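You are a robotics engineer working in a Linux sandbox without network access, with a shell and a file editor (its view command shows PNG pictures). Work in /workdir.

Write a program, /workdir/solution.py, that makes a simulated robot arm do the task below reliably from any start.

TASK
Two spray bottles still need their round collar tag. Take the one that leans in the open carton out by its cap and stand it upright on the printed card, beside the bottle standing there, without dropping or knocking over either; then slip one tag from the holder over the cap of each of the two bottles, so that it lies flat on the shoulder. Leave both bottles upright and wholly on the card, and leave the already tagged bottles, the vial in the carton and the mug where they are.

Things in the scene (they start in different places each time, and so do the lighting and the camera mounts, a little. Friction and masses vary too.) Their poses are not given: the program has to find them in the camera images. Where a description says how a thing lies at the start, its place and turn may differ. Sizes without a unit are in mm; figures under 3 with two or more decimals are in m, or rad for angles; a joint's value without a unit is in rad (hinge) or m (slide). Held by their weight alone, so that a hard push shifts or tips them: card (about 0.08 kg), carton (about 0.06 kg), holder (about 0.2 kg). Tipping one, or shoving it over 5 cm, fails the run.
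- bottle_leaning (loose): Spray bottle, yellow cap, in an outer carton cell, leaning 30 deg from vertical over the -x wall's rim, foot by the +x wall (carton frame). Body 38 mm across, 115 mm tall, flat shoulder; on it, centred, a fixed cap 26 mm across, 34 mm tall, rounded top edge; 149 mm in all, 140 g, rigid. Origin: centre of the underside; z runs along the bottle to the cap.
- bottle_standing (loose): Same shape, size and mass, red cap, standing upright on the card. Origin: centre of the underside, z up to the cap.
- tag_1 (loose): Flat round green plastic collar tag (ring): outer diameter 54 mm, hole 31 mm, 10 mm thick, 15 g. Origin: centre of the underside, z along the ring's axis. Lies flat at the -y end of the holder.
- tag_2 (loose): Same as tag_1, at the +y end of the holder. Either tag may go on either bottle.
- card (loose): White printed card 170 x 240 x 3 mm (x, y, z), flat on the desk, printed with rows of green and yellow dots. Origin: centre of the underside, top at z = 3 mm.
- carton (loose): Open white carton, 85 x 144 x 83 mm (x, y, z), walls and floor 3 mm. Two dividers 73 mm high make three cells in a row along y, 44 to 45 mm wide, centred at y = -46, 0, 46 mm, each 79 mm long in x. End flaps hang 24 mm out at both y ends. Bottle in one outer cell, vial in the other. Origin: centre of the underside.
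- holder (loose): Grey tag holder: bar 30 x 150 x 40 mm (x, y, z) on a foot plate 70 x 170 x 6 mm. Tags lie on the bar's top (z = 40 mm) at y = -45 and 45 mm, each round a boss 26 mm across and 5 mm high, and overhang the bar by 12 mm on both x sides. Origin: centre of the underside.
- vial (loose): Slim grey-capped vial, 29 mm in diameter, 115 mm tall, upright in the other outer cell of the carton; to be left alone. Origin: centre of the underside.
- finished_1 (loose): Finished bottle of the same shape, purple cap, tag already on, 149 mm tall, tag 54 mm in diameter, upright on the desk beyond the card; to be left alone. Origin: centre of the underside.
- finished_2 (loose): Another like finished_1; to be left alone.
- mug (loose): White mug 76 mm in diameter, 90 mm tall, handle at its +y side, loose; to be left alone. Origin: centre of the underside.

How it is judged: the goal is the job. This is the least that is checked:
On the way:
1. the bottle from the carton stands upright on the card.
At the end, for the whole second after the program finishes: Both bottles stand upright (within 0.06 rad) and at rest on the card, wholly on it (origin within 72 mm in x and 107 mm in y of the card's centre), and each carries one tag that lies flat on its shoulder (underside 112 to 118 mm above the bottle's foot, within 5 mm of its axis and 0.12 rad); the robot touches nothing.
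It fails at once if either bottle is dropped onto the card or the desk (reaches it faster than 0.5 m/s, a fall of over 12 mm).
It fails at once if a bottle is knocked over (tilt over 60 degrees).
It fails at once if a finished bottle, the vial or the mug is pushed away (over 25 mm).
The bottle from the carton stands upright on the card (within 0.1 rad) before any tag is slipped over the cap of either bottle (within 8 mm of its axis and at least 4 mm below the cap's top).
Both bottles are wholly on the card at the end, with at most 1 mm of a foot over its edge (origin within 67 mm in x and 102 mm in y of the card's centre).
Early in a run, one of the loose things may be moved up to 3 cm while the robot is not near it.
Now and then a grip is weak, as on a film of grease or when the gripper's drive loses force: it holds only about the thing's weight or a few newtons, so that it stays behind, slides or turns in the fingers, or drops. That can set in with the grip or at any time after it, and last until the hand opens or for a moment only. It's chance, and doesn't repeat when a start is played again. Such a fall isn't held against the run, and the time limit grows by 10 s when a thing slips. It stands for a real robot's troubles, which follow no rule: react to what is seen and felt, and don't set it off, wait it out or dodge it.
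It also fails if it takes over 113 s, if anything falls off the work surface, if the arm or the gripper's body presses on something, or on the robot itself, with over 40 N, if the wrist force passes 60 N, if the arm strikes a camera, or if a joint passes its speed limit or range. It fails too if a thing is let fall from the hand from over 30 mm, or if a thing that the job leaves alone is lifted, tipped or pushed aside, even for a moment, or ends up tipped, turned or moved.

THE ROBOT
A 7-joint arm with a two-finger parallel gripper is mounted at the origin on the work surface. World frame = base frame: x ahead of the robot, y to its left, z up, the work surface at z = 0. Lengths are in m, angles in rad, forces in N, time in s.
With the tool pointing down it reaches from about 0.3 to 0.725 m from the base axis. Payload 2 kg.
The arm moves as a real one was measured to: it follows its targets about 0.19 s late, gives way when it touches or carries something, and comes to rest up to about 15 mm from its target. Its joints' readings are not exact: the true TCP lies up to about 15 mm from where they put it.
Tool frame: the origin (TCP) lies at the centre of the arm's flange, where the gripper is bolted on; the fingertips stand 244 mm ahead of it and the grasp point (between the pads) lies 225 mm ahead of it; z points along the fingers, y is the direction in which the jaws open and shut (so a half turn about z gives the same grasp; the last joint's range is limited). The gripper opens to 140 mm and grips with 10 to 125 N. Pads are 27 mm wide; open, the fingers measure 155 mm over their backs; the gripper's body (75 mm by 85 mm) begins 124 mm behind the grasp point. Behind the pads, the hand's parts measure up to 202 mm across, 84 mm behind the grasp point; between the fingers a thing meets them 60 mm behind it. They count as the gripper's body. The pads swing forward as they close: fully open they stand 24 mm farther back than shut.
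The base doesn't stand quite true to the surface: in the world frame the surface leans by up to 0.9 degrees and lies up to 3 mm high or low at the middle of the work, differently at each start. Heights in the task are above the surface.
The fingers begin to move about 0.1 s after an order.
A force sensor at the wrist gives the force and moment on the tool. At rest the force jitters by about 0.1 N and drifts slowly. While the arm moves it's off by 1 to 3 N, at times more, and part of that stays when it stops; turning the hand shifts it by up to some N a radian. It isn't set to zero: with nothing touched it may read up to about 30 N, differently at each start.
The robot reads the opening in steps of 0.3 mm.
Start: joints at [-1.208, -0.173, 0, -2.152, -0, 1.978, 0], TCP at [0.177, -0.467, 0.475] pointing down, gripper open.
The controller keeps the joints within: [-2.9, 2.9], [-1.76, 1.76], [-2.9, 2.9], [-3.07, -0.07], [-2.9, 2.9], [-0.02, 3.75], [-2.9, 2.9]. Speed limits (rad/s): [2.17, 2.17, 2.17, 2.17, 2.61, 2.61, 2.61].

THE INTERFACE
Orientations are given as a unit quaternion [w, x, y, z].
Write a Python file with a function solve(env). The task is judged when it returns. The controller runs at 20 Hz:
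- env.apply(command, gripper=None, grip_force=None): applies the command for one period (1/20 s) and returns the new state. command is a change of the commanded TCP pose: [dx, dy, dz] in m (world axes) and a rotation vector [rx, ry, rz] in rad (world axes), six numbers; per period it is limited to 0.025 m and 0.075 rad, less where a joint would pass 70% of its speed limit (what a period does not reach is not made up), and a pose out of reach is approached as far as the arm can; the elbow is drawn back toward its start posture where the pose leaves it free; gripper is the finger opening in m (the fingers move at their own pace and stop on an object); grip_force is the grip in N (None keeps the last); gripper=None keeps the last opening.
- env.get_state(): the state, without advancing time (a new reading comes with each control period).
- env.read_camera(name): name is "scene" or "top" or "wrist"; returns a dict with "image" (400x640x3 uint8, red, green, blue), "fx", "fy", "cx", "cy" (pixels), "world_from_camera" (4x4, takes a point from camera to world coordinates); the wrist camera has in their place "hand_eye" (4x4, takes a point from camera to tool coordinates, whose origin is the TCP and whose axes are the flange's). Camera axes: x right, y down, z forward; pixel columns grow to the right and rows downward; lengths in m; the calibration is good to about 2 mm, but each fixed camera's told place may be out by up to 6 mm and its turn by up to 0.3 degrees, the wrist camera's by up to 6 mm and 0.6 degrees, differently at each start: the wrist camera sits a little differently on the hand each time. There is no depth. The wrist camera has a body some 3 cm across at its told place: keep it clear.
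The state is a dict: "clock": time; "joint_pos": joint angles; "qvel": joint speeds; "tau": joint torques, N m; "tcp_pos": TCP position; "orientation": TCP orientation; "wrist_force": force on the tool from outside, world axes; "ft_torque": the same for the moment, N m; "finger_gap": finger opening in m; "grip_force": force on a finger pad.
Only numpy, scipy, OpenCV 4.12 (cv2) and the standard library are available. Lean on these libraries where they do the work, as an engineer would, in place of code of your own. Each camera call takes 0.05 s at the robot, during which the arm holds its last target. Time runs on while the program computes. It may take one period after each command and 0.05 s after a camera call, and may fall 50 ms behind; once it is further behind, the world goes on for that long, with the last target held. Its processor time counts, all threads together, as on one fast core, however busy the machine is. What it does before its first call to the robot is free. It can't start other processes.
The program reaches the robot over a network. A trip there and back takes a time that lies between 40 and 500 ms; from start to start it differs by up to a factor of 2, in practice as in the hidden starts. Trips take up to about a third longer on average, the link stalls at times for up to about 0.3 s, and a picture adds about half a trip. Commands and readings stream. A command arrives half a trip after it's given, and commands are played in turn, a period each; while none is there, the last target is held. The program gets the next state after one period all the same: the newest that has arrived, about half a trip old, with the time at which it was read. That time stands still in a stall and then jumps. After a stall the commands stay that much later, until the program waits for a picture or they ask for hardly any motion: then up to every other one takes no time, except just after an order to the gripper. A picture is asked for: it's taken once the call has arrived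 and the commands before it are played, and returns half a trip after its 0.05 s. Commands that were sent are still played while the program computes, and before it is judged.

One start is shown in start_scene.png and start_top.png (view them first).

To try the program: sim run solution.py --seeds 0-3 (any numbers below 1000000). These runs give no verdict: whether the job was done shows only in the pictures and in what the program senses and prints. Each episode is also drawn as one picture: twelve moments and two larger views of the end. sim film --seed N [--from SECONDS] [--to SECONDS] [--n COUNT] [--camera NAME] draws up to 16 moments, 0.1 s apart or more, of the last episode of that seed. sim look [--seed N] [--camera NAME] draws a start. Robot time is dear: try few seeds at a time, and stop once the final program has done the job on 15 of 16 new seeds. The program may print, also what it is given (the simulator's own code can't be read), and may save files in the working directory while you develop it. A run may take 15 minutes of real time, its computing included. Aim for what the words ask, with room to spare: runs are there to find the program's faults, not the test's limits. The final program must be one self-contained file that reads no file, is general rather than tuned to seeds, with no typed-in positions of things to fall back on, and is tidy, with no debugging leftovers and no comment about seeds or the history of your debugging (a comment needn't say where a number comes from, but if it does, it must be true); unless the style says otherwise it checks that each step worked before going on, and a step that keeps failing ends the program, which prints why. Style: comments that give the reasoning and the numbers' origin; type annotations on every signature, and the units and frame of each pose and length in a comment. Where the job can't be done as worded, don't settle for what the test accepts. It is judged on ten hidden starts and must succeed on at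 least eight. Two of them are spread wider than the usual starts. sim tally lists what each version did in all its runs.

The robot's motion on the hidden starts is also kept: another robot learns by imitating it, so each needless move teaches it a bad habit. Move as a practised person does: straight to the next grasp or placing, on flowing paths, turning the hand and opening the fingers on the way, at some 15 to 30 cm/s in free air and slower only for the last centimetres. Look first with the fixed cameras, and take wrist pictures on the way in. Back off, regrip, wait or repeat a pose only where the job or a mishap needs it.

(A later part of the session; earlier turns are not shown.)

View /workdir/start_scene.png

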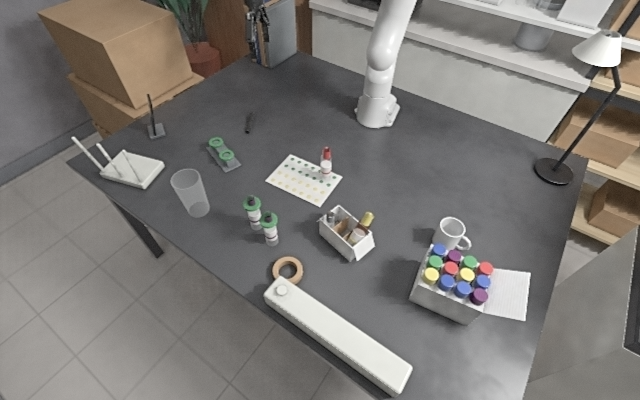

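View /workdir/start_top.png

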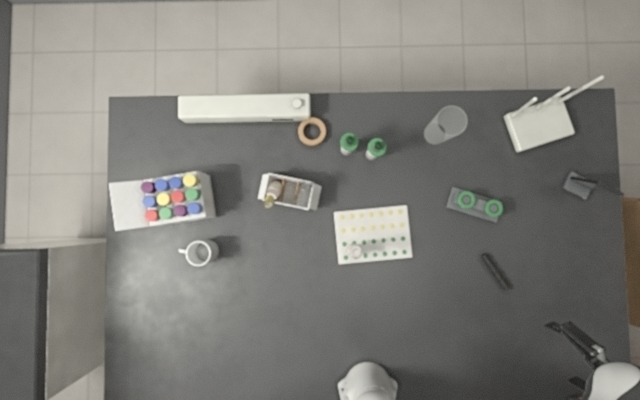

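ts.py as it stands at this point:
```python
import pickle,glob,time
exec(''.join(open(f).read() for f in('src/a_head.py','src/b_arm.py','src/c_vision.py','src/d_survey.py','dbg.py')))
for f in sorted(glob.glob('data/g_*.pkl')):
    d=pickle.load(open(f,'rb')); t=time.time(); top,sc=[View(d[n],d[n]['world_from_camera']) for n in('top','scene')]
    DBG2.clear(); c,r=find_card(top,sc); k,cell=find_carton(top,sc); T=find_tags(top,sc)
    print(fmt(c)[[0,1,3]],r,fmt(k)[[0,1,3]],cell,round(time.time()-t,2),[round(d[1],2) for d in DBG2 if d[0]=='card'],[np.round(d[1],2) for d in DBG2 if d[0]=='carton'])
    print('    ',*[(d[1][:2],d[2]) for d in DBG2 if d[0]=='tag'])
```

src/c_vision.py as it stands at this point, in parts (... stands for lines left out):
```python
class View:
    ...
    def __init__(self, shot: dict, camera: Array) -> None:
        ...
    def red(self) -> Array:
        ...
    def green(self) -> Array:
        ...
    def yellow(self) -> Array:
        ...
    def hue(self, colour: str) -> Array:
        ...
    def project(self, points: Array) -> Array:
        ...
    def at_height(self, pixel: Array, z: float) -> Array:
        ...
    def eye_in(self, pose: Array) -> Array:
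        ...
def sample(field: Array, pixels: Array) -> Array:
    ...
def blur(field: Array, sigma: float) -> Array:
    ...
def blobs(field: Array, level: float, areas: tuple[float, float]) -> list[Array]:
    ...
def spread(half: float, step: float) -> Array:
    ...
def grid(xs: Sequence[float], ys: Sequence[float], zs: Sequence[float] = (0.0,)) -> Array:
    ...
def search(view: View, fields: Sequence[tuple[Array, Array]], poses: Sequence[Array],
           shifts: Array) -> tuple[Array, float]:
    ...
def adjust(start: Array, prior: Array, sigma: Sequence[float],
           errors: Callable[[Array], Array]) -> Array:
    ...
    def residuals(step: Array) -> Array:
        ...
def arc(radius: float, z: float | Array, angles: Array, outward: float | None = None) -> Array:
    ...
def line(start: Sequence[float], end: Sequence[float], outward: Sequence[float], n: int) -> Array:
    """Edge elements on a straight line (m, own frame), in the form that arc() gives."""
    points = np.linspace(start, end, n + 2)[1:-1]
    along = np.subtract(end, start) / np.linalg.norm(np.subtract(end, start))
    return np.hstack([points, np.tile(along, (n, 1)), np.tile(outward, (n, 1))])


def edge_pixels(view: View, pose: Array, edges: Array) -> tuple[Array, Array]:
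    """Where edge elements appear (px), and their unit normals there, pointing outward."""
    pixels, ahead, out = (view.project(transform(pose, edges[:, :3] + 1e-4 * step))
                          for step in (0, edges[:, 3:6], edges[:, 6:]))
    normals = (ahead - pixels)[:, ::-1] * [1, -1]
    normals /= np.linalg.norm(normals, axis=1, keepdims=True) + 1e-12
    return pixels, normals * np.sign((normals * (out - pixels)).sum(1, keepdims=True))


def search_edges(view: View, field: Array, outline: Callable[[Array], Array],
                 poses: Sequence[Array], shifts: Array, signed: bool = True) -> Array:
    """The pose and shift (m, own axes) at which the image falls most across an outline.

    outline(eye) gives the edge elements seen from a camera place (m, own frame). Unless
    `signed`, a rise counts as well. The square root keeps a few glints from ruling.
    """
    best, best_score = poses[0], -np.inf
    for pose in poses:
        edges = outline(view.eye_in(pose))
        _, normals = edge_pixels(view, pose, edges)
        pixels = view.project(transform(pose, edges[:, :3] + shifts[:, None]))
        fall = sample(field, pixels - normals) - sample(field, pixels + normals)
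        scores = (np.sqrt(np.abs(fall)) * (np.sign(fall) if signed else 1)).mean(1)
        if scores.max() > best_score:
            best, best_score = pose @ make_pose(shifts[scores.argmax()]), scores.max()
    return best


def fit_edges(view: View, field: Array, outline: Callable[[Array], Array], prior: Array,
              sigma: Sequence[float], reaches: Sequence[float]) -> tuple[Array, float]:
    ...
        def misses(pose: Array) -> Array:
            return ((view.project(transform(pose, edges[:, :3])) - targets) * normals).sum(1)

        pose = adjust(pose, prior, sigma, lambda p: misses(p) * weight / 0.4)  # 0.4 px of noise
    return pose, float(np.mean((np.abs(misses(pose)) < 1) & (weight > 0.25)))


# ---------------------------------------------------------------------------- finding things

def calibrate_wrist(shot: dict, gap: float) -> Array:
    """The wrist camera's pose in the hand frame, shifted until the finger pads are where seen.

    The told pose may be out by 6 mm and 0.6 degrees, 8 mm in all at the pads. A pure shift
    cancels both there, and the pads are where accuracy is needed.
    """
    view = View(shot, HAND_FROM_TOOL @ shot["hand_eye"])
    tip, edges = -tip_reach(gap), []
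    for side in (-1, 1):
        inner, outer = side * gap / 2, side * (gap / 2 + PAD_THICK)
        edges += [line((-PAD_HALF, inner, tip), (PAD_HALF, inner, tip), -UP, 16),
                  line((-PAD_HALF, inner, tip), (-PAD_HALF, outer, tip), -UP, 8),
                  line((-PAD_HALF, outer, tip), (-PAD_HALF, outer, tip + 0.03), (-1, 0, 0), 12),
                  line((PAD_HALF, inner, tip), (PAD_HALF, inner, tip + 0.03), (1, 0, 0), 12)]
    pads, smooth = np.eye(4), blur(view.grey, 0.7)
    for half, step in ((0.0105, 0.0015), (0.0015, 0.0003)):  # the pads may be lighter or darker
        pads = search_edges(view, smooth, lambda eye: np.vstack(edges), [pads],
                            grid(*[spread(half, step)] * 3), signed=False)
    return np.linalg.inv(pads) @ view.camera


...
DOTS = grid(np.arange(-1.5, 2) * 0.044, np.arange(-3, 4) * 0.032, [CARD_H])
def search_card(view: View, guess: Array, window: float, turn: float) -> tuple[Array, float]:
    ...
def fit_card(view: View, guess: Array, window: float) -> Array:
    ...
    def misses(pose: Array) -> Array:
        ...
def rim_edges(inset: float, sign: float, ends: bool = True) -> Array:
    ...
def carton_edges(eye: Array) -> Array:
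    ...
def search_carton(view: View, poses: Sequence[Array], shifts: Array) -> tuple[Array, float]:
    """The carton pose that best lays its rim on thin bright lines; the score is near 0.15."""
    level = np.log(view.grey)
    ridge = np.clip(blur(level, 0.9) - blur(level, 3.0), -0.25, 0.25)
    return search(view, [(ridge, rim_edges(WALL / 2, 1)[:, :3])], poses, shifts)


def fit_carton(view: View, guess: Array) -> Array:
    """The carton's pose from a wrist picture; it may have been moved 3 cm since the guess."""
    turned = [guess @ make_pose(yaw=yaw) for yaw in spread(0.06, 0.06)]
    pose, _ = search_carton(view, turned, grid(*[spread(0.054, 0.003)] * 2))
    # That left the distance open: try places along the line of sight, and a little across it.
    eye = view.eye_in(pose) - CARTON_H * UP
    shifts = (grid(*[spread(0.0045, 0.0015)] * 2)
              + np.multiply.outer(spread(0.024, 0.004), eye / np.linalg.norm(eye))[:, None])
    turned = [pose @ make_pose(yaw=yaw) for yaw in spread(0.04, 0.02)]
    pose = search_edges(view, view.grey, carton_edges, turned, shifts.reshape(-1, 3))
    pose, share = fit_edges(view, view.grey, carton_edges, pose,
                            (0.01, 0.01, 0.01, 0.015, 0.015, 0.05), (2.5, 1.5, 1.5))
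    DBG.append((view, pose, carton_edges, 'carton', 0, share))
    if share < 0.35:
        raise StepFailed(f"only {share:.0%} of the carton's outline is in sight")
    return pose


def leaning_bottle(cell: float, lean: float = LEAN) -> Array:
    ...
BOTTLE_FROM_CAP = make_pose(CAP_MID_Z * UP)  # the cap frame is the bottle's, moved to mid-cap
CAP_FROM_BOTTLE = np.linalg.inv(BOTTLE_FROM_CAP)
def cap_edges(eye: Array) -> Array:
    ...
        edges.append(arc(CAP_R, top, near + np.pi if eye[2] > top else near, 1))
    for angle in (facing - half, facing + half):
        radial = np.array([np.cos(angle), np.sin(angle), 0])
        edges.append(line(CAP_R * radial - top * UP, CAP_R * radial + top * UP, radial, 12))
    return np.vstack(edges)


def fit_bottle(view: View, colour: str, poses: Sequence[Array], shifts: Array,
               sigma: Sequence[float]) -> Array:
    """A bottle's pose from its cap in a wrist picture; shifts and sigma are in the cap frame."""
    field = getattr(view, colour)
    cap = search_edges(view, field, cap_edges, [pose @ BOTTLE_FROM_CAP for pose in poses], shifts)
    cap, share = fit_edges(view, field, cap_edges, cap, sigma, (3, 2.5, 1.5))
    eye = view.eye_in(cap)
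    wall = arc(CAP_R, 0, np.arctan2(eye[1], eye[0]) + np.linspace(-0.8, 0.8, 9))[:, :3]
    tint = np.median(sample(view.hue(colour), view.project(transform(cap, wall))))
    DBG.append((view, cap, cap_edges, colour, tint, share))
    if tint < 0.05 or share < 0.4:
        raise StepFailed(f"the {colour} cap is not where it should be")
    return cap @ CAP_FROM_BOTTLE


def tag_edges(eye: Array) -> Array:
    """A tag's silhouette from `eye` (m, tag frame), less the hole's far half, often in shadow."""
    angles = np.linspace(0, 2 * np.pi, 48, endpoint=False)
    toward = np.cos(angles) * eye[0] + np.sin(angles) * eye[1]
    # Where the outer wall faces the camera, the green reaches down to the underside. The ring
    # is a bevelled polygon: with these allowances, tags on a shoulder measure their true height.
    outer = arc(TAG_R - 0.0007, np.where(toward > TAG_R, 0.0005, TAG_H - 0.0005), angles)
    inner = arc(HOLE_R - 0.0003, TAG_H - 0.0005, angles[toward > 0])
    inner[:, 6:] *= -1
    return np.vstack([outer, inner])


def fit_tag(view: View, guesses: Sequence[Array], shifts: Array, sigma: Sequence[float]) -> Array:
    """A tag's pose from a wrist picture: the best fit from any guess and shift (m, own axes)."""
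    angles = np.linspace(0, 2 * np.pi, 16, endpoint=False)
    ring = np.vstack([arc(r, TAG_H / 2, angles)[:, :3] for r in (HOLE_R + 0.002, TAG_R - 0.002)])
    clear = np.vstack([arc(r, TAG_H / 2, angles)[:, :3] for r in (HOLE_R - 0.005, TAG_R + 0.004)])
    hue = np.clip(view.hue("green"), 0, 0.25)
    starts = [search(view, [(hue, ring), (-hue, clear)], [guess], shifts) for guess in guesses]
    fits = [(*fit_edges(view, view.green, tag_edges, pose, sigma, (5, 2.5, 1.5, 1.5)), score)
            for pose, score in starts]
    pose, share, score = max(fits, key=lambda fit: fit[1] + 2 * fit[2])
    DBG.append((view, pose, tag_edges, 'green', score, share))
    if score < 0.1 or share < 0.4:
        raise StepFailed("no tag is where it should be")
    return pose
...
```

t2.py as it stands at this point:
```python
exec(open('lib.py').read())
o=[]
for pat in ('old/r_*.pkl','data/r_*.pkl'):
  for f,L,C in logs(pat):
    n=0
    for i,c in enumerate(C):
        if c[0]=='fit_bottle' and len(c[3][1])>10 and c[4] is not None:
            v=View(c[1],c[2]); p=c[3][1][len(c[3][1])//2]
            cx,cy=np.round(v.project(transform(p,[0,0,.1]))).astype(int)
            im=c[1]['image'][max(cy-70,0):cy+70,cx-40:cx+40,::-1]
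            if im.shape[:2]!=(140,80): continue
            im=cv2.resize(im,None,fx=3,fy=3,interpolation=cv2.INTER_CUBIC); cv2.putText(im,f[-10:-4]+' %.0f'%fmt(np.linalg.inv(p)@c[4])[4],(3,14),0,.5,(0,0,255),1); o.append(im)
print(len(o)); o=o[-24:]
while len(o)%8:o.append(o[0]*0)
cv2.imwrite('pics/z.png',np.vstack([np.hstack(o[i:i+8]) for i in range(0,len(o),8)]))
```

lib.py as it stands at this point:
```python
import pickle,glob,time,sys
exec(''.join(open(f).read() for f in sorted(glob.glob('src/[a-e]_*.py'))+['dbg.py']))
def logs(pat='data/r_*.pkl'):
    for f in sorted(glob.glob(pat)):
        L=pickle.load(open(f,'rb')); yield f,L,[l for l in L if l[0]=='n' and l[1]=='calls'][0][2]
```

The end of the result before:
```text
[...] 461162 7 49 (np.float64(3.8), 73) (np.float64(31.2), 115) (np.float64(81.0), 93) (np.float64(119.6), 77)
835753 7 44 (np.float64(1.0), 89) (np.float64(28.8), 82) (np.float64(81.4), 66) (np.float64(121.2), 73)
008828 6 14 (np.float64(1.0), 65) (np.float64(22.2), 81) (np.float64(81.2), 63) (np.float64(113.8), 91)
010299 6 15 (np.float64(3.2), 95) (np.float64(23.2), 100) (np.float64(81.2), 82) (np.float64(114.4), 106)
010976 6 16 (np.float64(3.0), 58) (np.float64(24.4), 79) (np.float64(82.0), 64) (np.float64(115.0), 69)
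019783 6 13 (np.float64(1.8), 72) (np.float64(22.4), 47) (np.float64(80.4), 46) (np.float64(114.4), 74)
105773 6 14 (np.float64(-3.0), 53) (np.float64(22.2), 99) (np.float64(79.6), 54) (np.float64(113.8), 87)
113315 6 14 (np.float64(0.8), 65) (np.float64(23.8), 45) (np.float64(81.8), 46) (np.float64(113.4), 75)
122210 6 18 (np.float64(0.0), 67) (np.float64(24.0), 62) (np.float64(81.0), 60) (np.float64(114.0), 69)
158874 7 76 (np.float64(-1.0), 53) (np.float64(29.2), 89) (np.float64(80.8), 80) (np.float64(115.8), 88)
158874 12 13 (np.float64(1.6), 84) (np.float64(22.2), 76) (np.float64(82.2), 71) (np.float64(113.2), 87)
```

```bash
cd /workdir; cp -r src src_v9; cat > ed.py <<'E'
import re
p='src/c_vision.py'; s=open(p).read()
a=s.index('def search_edges('); b=s.index('# ---------------------------------------------------------------------------- finding things')
s=s[:a]+'''def search_edges(view: View, cues: Sequence[Cue], poses: Sequence[Array], shifts: Array,
                 signed: bool = True) -> Array:
    """The pose and shift (m, own axes) at which the images fall most across their outlines.

    Unless `signed`, a rise counts as well. The square root keeps a few glints from ruling.
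    """
    best, best_score = poses[0], -np.inf
    for pose in poses:
        falls = []
        for field, outline in cues:
            edges = outline(view.eye_in(pose))
            _, normals = edge_pixels(view, pose, edges)
            pixels = view.project(transform(pose, edges[:, :3] + shifts[:, None]))
            falls.append(sample(field, pixels - normals) - sample(field, pixels + normals))
        fall = np.hstack(falls)
        scores = (np.sqrt(np.abs(fall)) * (np.sign(fall) if signed else 1)).mean(1)
        if scores.max() > best_score:
            best, best_score = pose @ make_pose(shifts[scores.argmax()]), scores.max()
    return best


def snap_edges(view: View, cue: Cue, pose: Array, reach: float) -> tuple[Array, ...]:
    """For each element of an outline, the steepest fall of the image within `reach` (px).

    Returns the elements' points (m, own frame), the falls' pixels and normals, and 0..1 weights.
    """
    field, edges = cue[0], cue[1](view.eye_in(pose))
    pixels, normals = edge_pixels(view, pose, edges)
    offsets = spread(reach + 1, 0.25)
    across = pixels[:, None] + offsets[:, None] * normals[:, None]
    profile = sample(field, across)
    fall = uniform_filter1d(profile[:, :-8] - profile[:, 8:], 3, axis=1)  # over 2 px
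    weight = np.clip(fall.max(1) / max(np.percentile(fall.max(1), 70), 3.0), 0, 1)
    if reach < 2 and field is not view.grey:
        # Colour is blurred over some 3 px but brightness is sharp: close in, use both.
        grey = sample(view.grey, across)
        fall += np.sign(grey[:, :1] - grey[:, -1:]) * uniform_filter1d(
            grey[:, :-8] - grey[:, 8:], 3, axis=1)
    found = offsets[4:-4][fall.argmax(1)]
    weight[np.abs(found) >= reach] = 0  # the fall goes on beyond the search: not an edge
    return edges[:, :3], pixels + found[:, None] * normals, normals, weight


def fit_edges(view: View, cues: Sequence[Cue], prior: Array, sigma: Sequence[float],
              reaches: Sequence[float]) -> tuple[Array, float]:
    """Fit a pose to the edges within `reaches` (px) of its outlines, round by round.

    Returns the pose and the share of the outlines that found an edge within 1 px.
    """
    def misses(pose: Array) -> Array:
        return ((view.project(transform(pose, points)) - targets) * normals).sum(1)

    pose = prior
    for reach in reaches:
        snapped = [snap_edges(view, cue, pose, reach) for cue in cues]
        points, targets, normals, weight = map(np.concatenate, zip(*snapped))
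        pose = adjust(pose, prior, sigma, lambda p: misses(p) * weight / 0.4)  # 0.4 px of noise
    return pose, float(np.mean((np.abs(misses(pose)) < 1) & (weight > 0.25)))


'''+s[b:]
s=s.replace('''def edge_pixels(''','''# An image, and a function from the camera's place (m, own frame) to the edge elements in it.
Cue = tuple[Array, Callable[[Array], Array]]


def edge_pixels(''')
s=s.replace('''search_edges(view, smooth, lambda eye: np.vstack(edges), [pads],''','''search_edges(view, [(smooth, lambda eye: np.vstack(edges))], [pads],''')
s=s.replace('''    pose = search_edges(view, view.grey, carton_edges, turned, shifts.reshape(-1, 3))
    pose, share = fit_edges(view, view.grey, carton_edges, pose,
                            (0.01, 0.01, 0.01, 0.015, 0.015, 0.05), (2.5, 1.5, 1.5))''','''    cues = [(view.grey, carton_edges)]
    pose = search_edges(view, cues, turned, shifts.reshape(-1, 3))
    pose, share = fit_edges(view, cues, pose, (0.01, 0.01, 0.01, 0.015, 0.015, 0.05),
                            (2.5, 1.5, 1.5))''')
s=s.replace("fit_edges(view, view.green, tag_edges, pose,","fit_edges(view, [(view.green, tag_edges)], pose,")
a=s.index('def fit_bottle('); b=s.index('def tag_edges(')
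s=s[:a]+'''def glass_edges(eye: Array, hidden: float) -> Array:
    """Where the brown bottle's glass meets white, as seen from `eye` (m, cap frame).

    The label is a white drum, 29 to 81 mm up and 0.8 mm proud of the glass (measured in wrist
    pictures). Edges below the height `hidden` (m, bottle frame) are left out.
    """
    near = np.arctan2(eye[1], eye[0]) + np.linspace(-1.1, 1.1, 20)
    rings = [(BODY_R - 0.0003, 0.0, near, 1), (BODY_R + 0.0008, 0.029, near, -1),
             (BODY_R - 0.0001, 0.081, near, 1)]
    if np.arctan2(np.hypot(eye[0], eye[1]), eye[2]) < np.radians(40):
        # From above, the drum's top shows untinted through the shoulder.
        rings += [(BODY_R + 0.0002, SHOULDER_Z, near, -1), (BODY_R + 0.0005, 0.081, near + np.pi, None)]
    return np.vstack([arc(radius, z - CAP_MID_Z, angles, outward)
                      for radius, z, angles, outward in rings if z >= hidden])


def fit_bottle(view: View, colour: str, poses: Sequence[Array], shifts: Array,
               sigma: Sequence[float], hidden: float = 0.0) -> Array:
    """A bottle's pose from a wrist picture; shifts and sigma are in the cap frame.

    The yellow cap is pale from above, but that bottle's glass gives sharp edges above the
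    height `hidden` (m, bottle frame). The red-capped bottle's glass is clear.
    """
    cues = [(getattr(view, colour), cap_edges)]
    if colour == "yellow":
        cues.append((view.grey, partial(glass_edges, hidden=hidden)))
    cap = search_edges(view, cues, [pose @ BOTTLE_FROM_CAP for pose in poses], shifts)
    cap, share = fit_edges(view, cues, cap, sigma, (3, 2.5, 1.5))
    eye = view.eye_in(cap)
    wall = arc(CAP_R, 0, np.arctan2(eye[1], eye[0]) + np.linspace(-0.8, 0.8, 9))[:, :3]
    tint = np.median(sample(view.hue(colour), view.project(transform(cap, wall))))
    DBG.append((view, cap, lambda e: np.vstack([c[1](e) for c in cues]), colour, tint, share))
    if share < 0.4 or tint < 0.05 and share < 0.6:
        raise StepFailed(f"the {colour}-capped bottle is not where it should be")
    return cap @ CAP_FROM_BOTTLE


'''+s[b:]
open(p,'w').write(s)
E
python ed.py; cat > t5.py <<'E'
exec(open('lib.py').read())
kind=sys.argv[1]
for pat in ('old/r_*.pkl','data/r_*.pkl'):
  for f,L,C in logs(pat):
    for i,c in enumerate(C):
        if c[0]=='fit_bottle' and c[3][0]=='yellow':
            k='carton' if i and C[i-1][0]=='fit_carton' else 'held' if len(c[3][1])>10 or i==2 else 'stand'
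            if k!=kind: continue
            v=View(c[1],c[2]); a=list(c[3]); t=time.process_time()
            if k=='held' and len(a[1])==1:
                cap=a[1][0]@BOTTLE_FROM_CAP; a[1]=[cap @ make_pose(pitch=pitch) @ CAP_FROM_BOTTLE for pitch in spread(0.6, 0.06)]
                a[2]=grid(spread(0.006, 0.001), [0], np.arange(-0.024, 0.005, 0.004)); a[3]=(0.003, 0.001, 0.003, 0.01, 0.04, 0.01)
            if k=='held': 
                cap=a[1][10]@BOTTLE_FROM_CAP; a[1]=[cap @ make_pose(pitch=pitch) @ CAP_FROM_BOTTLE for pitch in spread(0.6, 0.03)]; a[2]=grid(spread(0.008, 0.001), [0], np.arange(-0.021, 0.0125, 0.003)); a[3]=(0.003, 0.001, 0.003, 0.01, 0.04, 0.01)
            g=np.linalg.inv(a[1][len(a[1])//2]@BOTTLE_FROM_CAP)
            try: p=fit_bottle(v,*a[:4],0.07 if k=='carton' else 0)
            except StepFailed: p=None
            print(f[-10:-4],i,'old',None if c[4] is None else fmt(g@c[4]@BOTTLE_FROM_CAP),'new',None if p is None else fmt(g@p@BOTTLE_FROM_CAP),np.round(DBG[-1][-2:],2),round(time.process_time()-t,2))
sheet(DBG[-32:],n=8,k=3,h=40 if kind=='carton' else 55)
E
python t5.py held; cp pics/z.png pics/a.png;  python t5.py stand; cp pics/z.png pics/b.png;  python t5.py carton; cp pics/z.png pics/c.png
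```

View /workdir/pics/a.png

View /workdir/pics/c.png

```text
880401 2 old [ 3.1 -1.1 -1.2 -0.   0.5 -0.4] new [ 2.5 -0.5 -0.   0.   0.3  0.5] [0.3  0.65] 0.29
883853 2 old [ 3.  -0.3 -0.   0.  -0.2 -0.6] new [ 3.2 -0.2 -0.6  0.  -0.2 -0. ] [0.21 0.71] 0.27
887572 2 old [ 0.3  0.2  0.6  0.  -0.5 -0.6] new [ 0.6  0.2 -0.7  0.  -0.  -0.8] [0.28 0.7 ] 0.22
411668 2 old [-0.7 -0.2 -3.8 -0.   0.4 -0.4] new [-0.3 -0.2 -5.5  0.   1.1 -0.5] [0.18 0.65] 0.33
412828 2 old [ 2.4 -0.4 -8.   0.  -0.2  0.2] new [ 3.  -0.3 -9.7 -0.   0.2  0.4] [0.15 0.68] 0.25
422885 2 old [ 1.2 -1.  -3.4 -0.  -0.4 -0.3] new [ 1.6 -1.1 -5.2 -0.   0.3 -0.1] [0.19 0.74] 0.25
423073 2 old [ 0.2 -0.6 -2.8 -0.   0.3 -0.5] new [ 0.4 -0.7 -3.4  0.   0.2 -0.5] [0.26 0.7 ] 0.18
501176 2 old [-1.  -0.2 -6.2 -0.  -0.   0.1] new [-0.5 -0.2 -8.2  0.   0.4  0.3] [0.24 0.7 ] 0.26
502429 2 old [ 0.7 -0.3 -4.5  0.   0.2 -0.3] new [ 0.9 -0.4 -5.1  0.   0.1 -0.6] [0.27 0.69] 0.27
974717 2 old [  3.7  -0.5 -16.   -0.    0.4  -0.2] new [  4.3  -0.6 -18.1   0.    0.3   0.3] [0.19 0.73] 0.19
135209 4 old [-0.2 -0.5 -3.  -0.   0.3 -0.7] new [ 0.4 -0.3 -5.   0.   0.5 -0.2] [0.24 0.72] 0.28
461162 2 old [ 7.2  4.3  5.  -0.1 -0.3  9.2] new [ 3.   2.5  8.5  0.  33.   0.6] [0.38 0.41] 0.23
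461162 3 old [ 0.8 -0.4 -2.8 -0.  -4.3 -0. ] new [-0.8 -0.3 -2.  -0.  -1.8  0. ] [0.39 0.74] 0.16
801118 2 old None new None [0.   0.24] 0.23
835753 2 old [-2.4  6.1  2.9  0.1 -0.6 -5.7] new [-0.2  4.3  2.6  0.  -3.  -4.1] [0.35 0.52] 0.16
835753 3 old [ 2.9  0.1 -2.7 -0.   8.1 -0.2] new [ 2.4 -0.  -1.2 -0.  -0.9 -0.2] [0.42 0.69] 0.16
008828 2 old [-2.5 -0.1 -4.4  0.   0.5 -0.4] new [-1.9 -0.2 -6.6 -0.   1.  -0.3] [0.16 0.77] 0.21
010299 2 old [ 0.4 -0.3 -3.7 -0.   0.2 -0.2] new [ 0.9 -0.4 -5.7  0.   0.7  0.3] [0.21 0.71] 0.29
010976 2 old [-1.6 -0.1  0.9  0.   0.4  0. ] new [-1.6 -0.   1.1  0.   0.3 -0.3] [0.23 0.67] 0.23
019783 2 old [-5.9  0.  11.9  0.   2.9 -0.5] new [-5.7 -0.  11.1 -0.   3.4 -0.4] [0.22 0.76] 0.22
105773 2 old [ 1.1 -0.6 -5.7  0.  -0.1 -0.3] new [ 1.4 -0.5 -6.8  0.   0.5 -0. ] [0.15 0.76] 0.24
113315 2 old [-0.8  0.1 -2.3 -0.  -0.4  0.6] new [ 0.2  0.1 -5.5  0.   0.3  0.5] [0.08 0.67] 0.19
122210 2 old [-1.4 -0.4 -3.  -0.   3.4  0.2] new [-1.7 -0.3 -2.2  0.   2.9  0.1] [0.23 0.7 ] 0.18
158874 2 old [ 4.1 -0.3 -2.   0.  16.  -0.1] new [ 3.1 -0.8 -9.3 -0.   0.7  0.3] [0.3  0.69] 0.21
158874 8 old [-5.6 -0.8  0.4 -0.  -1.4  0.1] new [-4.7 -0.8  1.1 -0.  -2.7  0.6] [0.35 0.56] 0.19
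880401 6 old [-2.2  1.1 -0.1 -0.  -0.1  0. ] new [-2.2  1.  -0.2  0.  -0.1 -0.1] [0.23 0.79] 0.04
883853 6 old [-0.4  1.3 -0.3 -0.  -0.1  0. ] new [-0.4  1.3 -0.5 -0.  -0.1  0.1] [0.17 0.91] 0.03
887572 6 old [-0.3 -0.4 -0.1  0.  -0.   0.1] new [-0.2 -0.4 -0.3  0.  -0.1 -0. ] [0.22 0.82] 0.04
411668 6 old [-1.7 -2.1 -0.2  0.  -0.1  0. ] new [-1.7 -2.2 -0.3  0.   0.   0. ] [0.15 0.76] 0.04
412828 6 old [-0.7  0.5 -0.1  0.  -0.   0. ] new [-0.7  0.4 -0.3  0.  -0.2 -0.1] [0.15 0.82] 0.03
422885 6 old [ 0.1 -4.2 -0.2  0.  -0.1 -0. ] new [ 0.  -4.3 -0.3  0.   0.1  0. ] [0.16 0.73] 0.04
423073 6 old [ 0.1 -6.2  0.   0.   0.   0.1] new [ 0.1 -6.3 -0.1  0.   0.1  0.1] [0.21 0.81] 0.04
501176 6 old [-0.6 -3.3  0.1 -0.   0.   0. ] new [-0.6 -3.3 -0.1 -0.  -0.1  0.1] [0.19 0.75] 0.04
502429 6 old [ 1.5  1.3 -0.2  0.  -0.   0.1] new [ 1.6  1.3 -0.4 -0.  -0.   0.1] [0.23 0.81] 0.06
974717 6 old [-1.  -3.8  0.   0.   0.1  0.1] new [-1.  -3.9 -0.1 -0.  -0.   0. ] [0.21 0.79] 0.05
135209 8 old [-0.8 -0.7 -0.1 -0.   0.   0.1] new [-0.7 -0.8 -0.3  0.  -0.1 -0. ] [0.2  0.83] 0.04
135209 14 old [-0.1  0.2 -0.1 -0.   0.   0.1] new [-0.1  0.2 -0.3 -0.  -0.1 -0. ] [0.14 0.72] 0.06
461162 7 old [ 4.4  6.4 -0.1 -0.   0.  -0. ] new [ 4.1  5.  -0.9 -0.   0.1 -0.6] [0.39 0.95] 0.03
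835753 7 old [ 4.7  3.7  0.2 -0.   0.   0. ] new [ 4.4  3.5 -0.  -0.   0.1 -0.2] [0.38 0.92] 0.07
008828 6 old [ 0.7 -2.5 -0.2 -0.  -0.1  0. ] new [ 0.8 -2.6 -0.5 -0.   0.  -0. ] [0.15 0.86] 0.04
010299 6 old [-1.7 -1.6 -0.1 -0.  -0.   0. ] new [-1.6 -1.6 -0.4 -0.   0.   0. ] [0.15 0.87] 0.04
010976 6 old [ 1.   1.7 -0.1 -0.  -0.   0. ] new [ 1.1  1.6 -0.3  0.  -0.1  0. ] [0.19 0.8 ] 0.03
019783 6 old [ 4.5  3.  -0.1  0.  -0.1  0. ] new [ 4.5  2.8 -0.3 -0.   0.  -0. ] [0.1 0.7] 0.11
105773 6 old [-1.4  1.  -0.2 -0.  -0.   0. ] new [-1.4  0.8 -0.3  0.   0.1 -0.1] [0.13 0.77] 0.04
113315 6 old [-0.1 -1.4 -0.1 -0.  -0.1 -0. ] new [-0.  -1.5 -0.3  0.  -0.1 -0.1] [0.12 0.74] 0.03
122210 6 old [ 0.6 -1.  -0.1 -0.   0.   0. ] new [ 0.7 -1.1 -0.2 -0.   0.1  0. ] [0.22 0.83] 0.04
122210 16 old None new [ 0.4 -0.4 -0.2 -0.   0.2  0.2] [0.12 0.63] 0.06
122210 18 old None new [-1.4  0.  -0.2  0.  -0.2  0.1] [0.13 0.67] 0.06
122210 20 old None new [-1.4 -0.1 -0.2  0.  -0.1  0.1] [0.12 0.67] 0.05
158874 6 old None new None [0.09 0.3 ] 0.03
158874 7 old [-6.1 -6.6  2.8 -0.  -0.4  3.6] new [-5.3 -6.7  2.6 -0.1 -1.1  3.4] [0.32 0.83] 0.06
158874 12 old [-0.2  1.7 -0.1 -0.   0.1 -0. ] new [-0.3  1.7 -0.2 -0.   0.   0. ] [0.18 0.69] 0.12
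880401 1 old [-0.1  0.8  0.1  0.  -0.4  0.3] new [ 0.5  0.5 -2.4  0.   0.9 -0.5] [0.17 0.66] 0.06
883853 1 old [-0.2  0.4 -1.8  0.  -0.6  0.1] new [ 0.1  0.2 -3.8  0.   0.2  0.2] [0.18 0.76] 0.05
887572 1 old [-0.3  1.4  0.2  0.  -0.4 -0.3] new [-0.1  1.2 -1.4 -0.   0.7 -0.5] [0.2  0.75] 0.04
411668 1 old [-0.5  1.1 -0.3 -0.  -1.5  0.1] new [-0.1  0.9 -2.7  0.  -0.1 -0.1] [0.11 0.72] 0.04
412828 1 old [-1.2 -0.   0.4  0.  -1.5 -0.5] new [-0.3 -0.2 -2.3 -0.   0.1 -0.2] [0.17 0.76] 0.04
422885 1 old [-0.3  0.1 -0.3  0.  -1.   0. ] new [ 0.  -0.  -2.1  0.   0.1  0.4] [0.11 0.61] 0.05
423073 1 old [-0.2  0.5 -0.2  0.  -0.3  1.1] new [ 0.3  0.3 -1.9  0.   0.9 -0. ] [0.16 0.72] 0.04
501176 1 old [-0.5  0.6 -0.4  0.  -0.8 -0.3] new [-0.1  0.4 -2.4  0.   0.1 -0. ] [0.17 0.73] 0.05
502429 1 old [-0.7 -2.  -1.9 -0.  -1.3  1.5] new [ 0.3 -2.  -5.1 -0.  -0.2  1.3] [0.17 0.72] 0.04
974717 1 old [-1.5 -1.9 -0.7 -0.  -2.   0.6] new [-0.6 -1.8 -2.8  0.  -0.4 -0.5] [0.16 0.53] 0.04
135209 1 old [-1.2 -1.3 -1.7 -0.  -1.7  2.3] new [-0.6 -1.1 -5.  -0.  -0.9  0.8] [0.09 0.62] 0.04
135209 3 old [-6.  -0.9 -4.8 -0.  -9.   1.4] new [-5.2 -1.  -6.8  0.  -8.   1.1] [0.17 0.73] 0.05
381946 1 old [-0.2  0.   0.4 -0.  -0.2 -0.3] new [ 0.2  0.  -1.3 -0.   0.9 -0.1] [0.18 0.71] 0.03
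389904 1 old [-0.6 -0.4  2.2 -0.  -0.3 -0.2] new [ 0.1 -0.4 -0.6 -0.   1.  -0.2] [0.08 0.7 ] 0.03
461162 1 old None new [-0.9 -0.7  1.5 -0.  -0.9  0.5] [0.07 0.48] 0.03
801118 1 old [-0.5 -0.5  1.9  0.  -0.3 -0.3] new [ 0.1 -0.4 -0.4 -0.   1.  -0.2] [0.08 0.67] 0.03
835753 1 old [-0.   0.3  0.2 -0.  -0.6  0.5] new [ 0.2  0.1 -1.4 -0.   0.8 -0.2] [0.18 0.71] 0.03
008828 1 old [-0.2  0.8 -1.   0.  -0.8  0.4] new [ 0.2  0.5 -3.2  0.   0.2  0.1] [0.15 0.75] 0.03
010299 1 old [ 0.  -0.4 -0.2  0.  -0.5  0.2] new [ 0.4 -0.5 -2.5 -0.   0.6  0. ] [0.11 0.72] 0.03
010976 1 old [-0.2  0.1 -1.1  0.  -0.6  0.1] new [ 0.2  0.1 -3.   0.   0.3 -0.3] [0.09 0.78] 0.02
019783 1 old [-1.3 -0.1  2.7 -0.  -1.7  0. ] new [-1.6 -0.1  3.4  0.  -1.8 -0.2] [0.1  0.72] 0.03
105773 1 old [-0.4  0.3  1.8  0.  -0.4  0.1] new [-0.2  0.2  0.4 -0.   0.8  0. ] [0.13 0.67] 0.03
113315 1 old [-0.1  0.3 -0.   0.  -0.8 -0.1] new [ 0.3  0.2 -2.8  0.   0.4 -0.1] [0.06 0.67] 0.03
122210 1 old [ 0.1 -0.1 -0.7  0.  -0.6  0.6] new [ 0.5 -0.2 -2.7  0.   0.5  0.2] [0.11 0.79] 0.04
158874 1 old [-0.4  0.2  0.4  0.  -0.5 -0.1] new [ 0.2 -0.  -2.2  0.   0.5 -0.1] [0.18 0.72] 0.03
```

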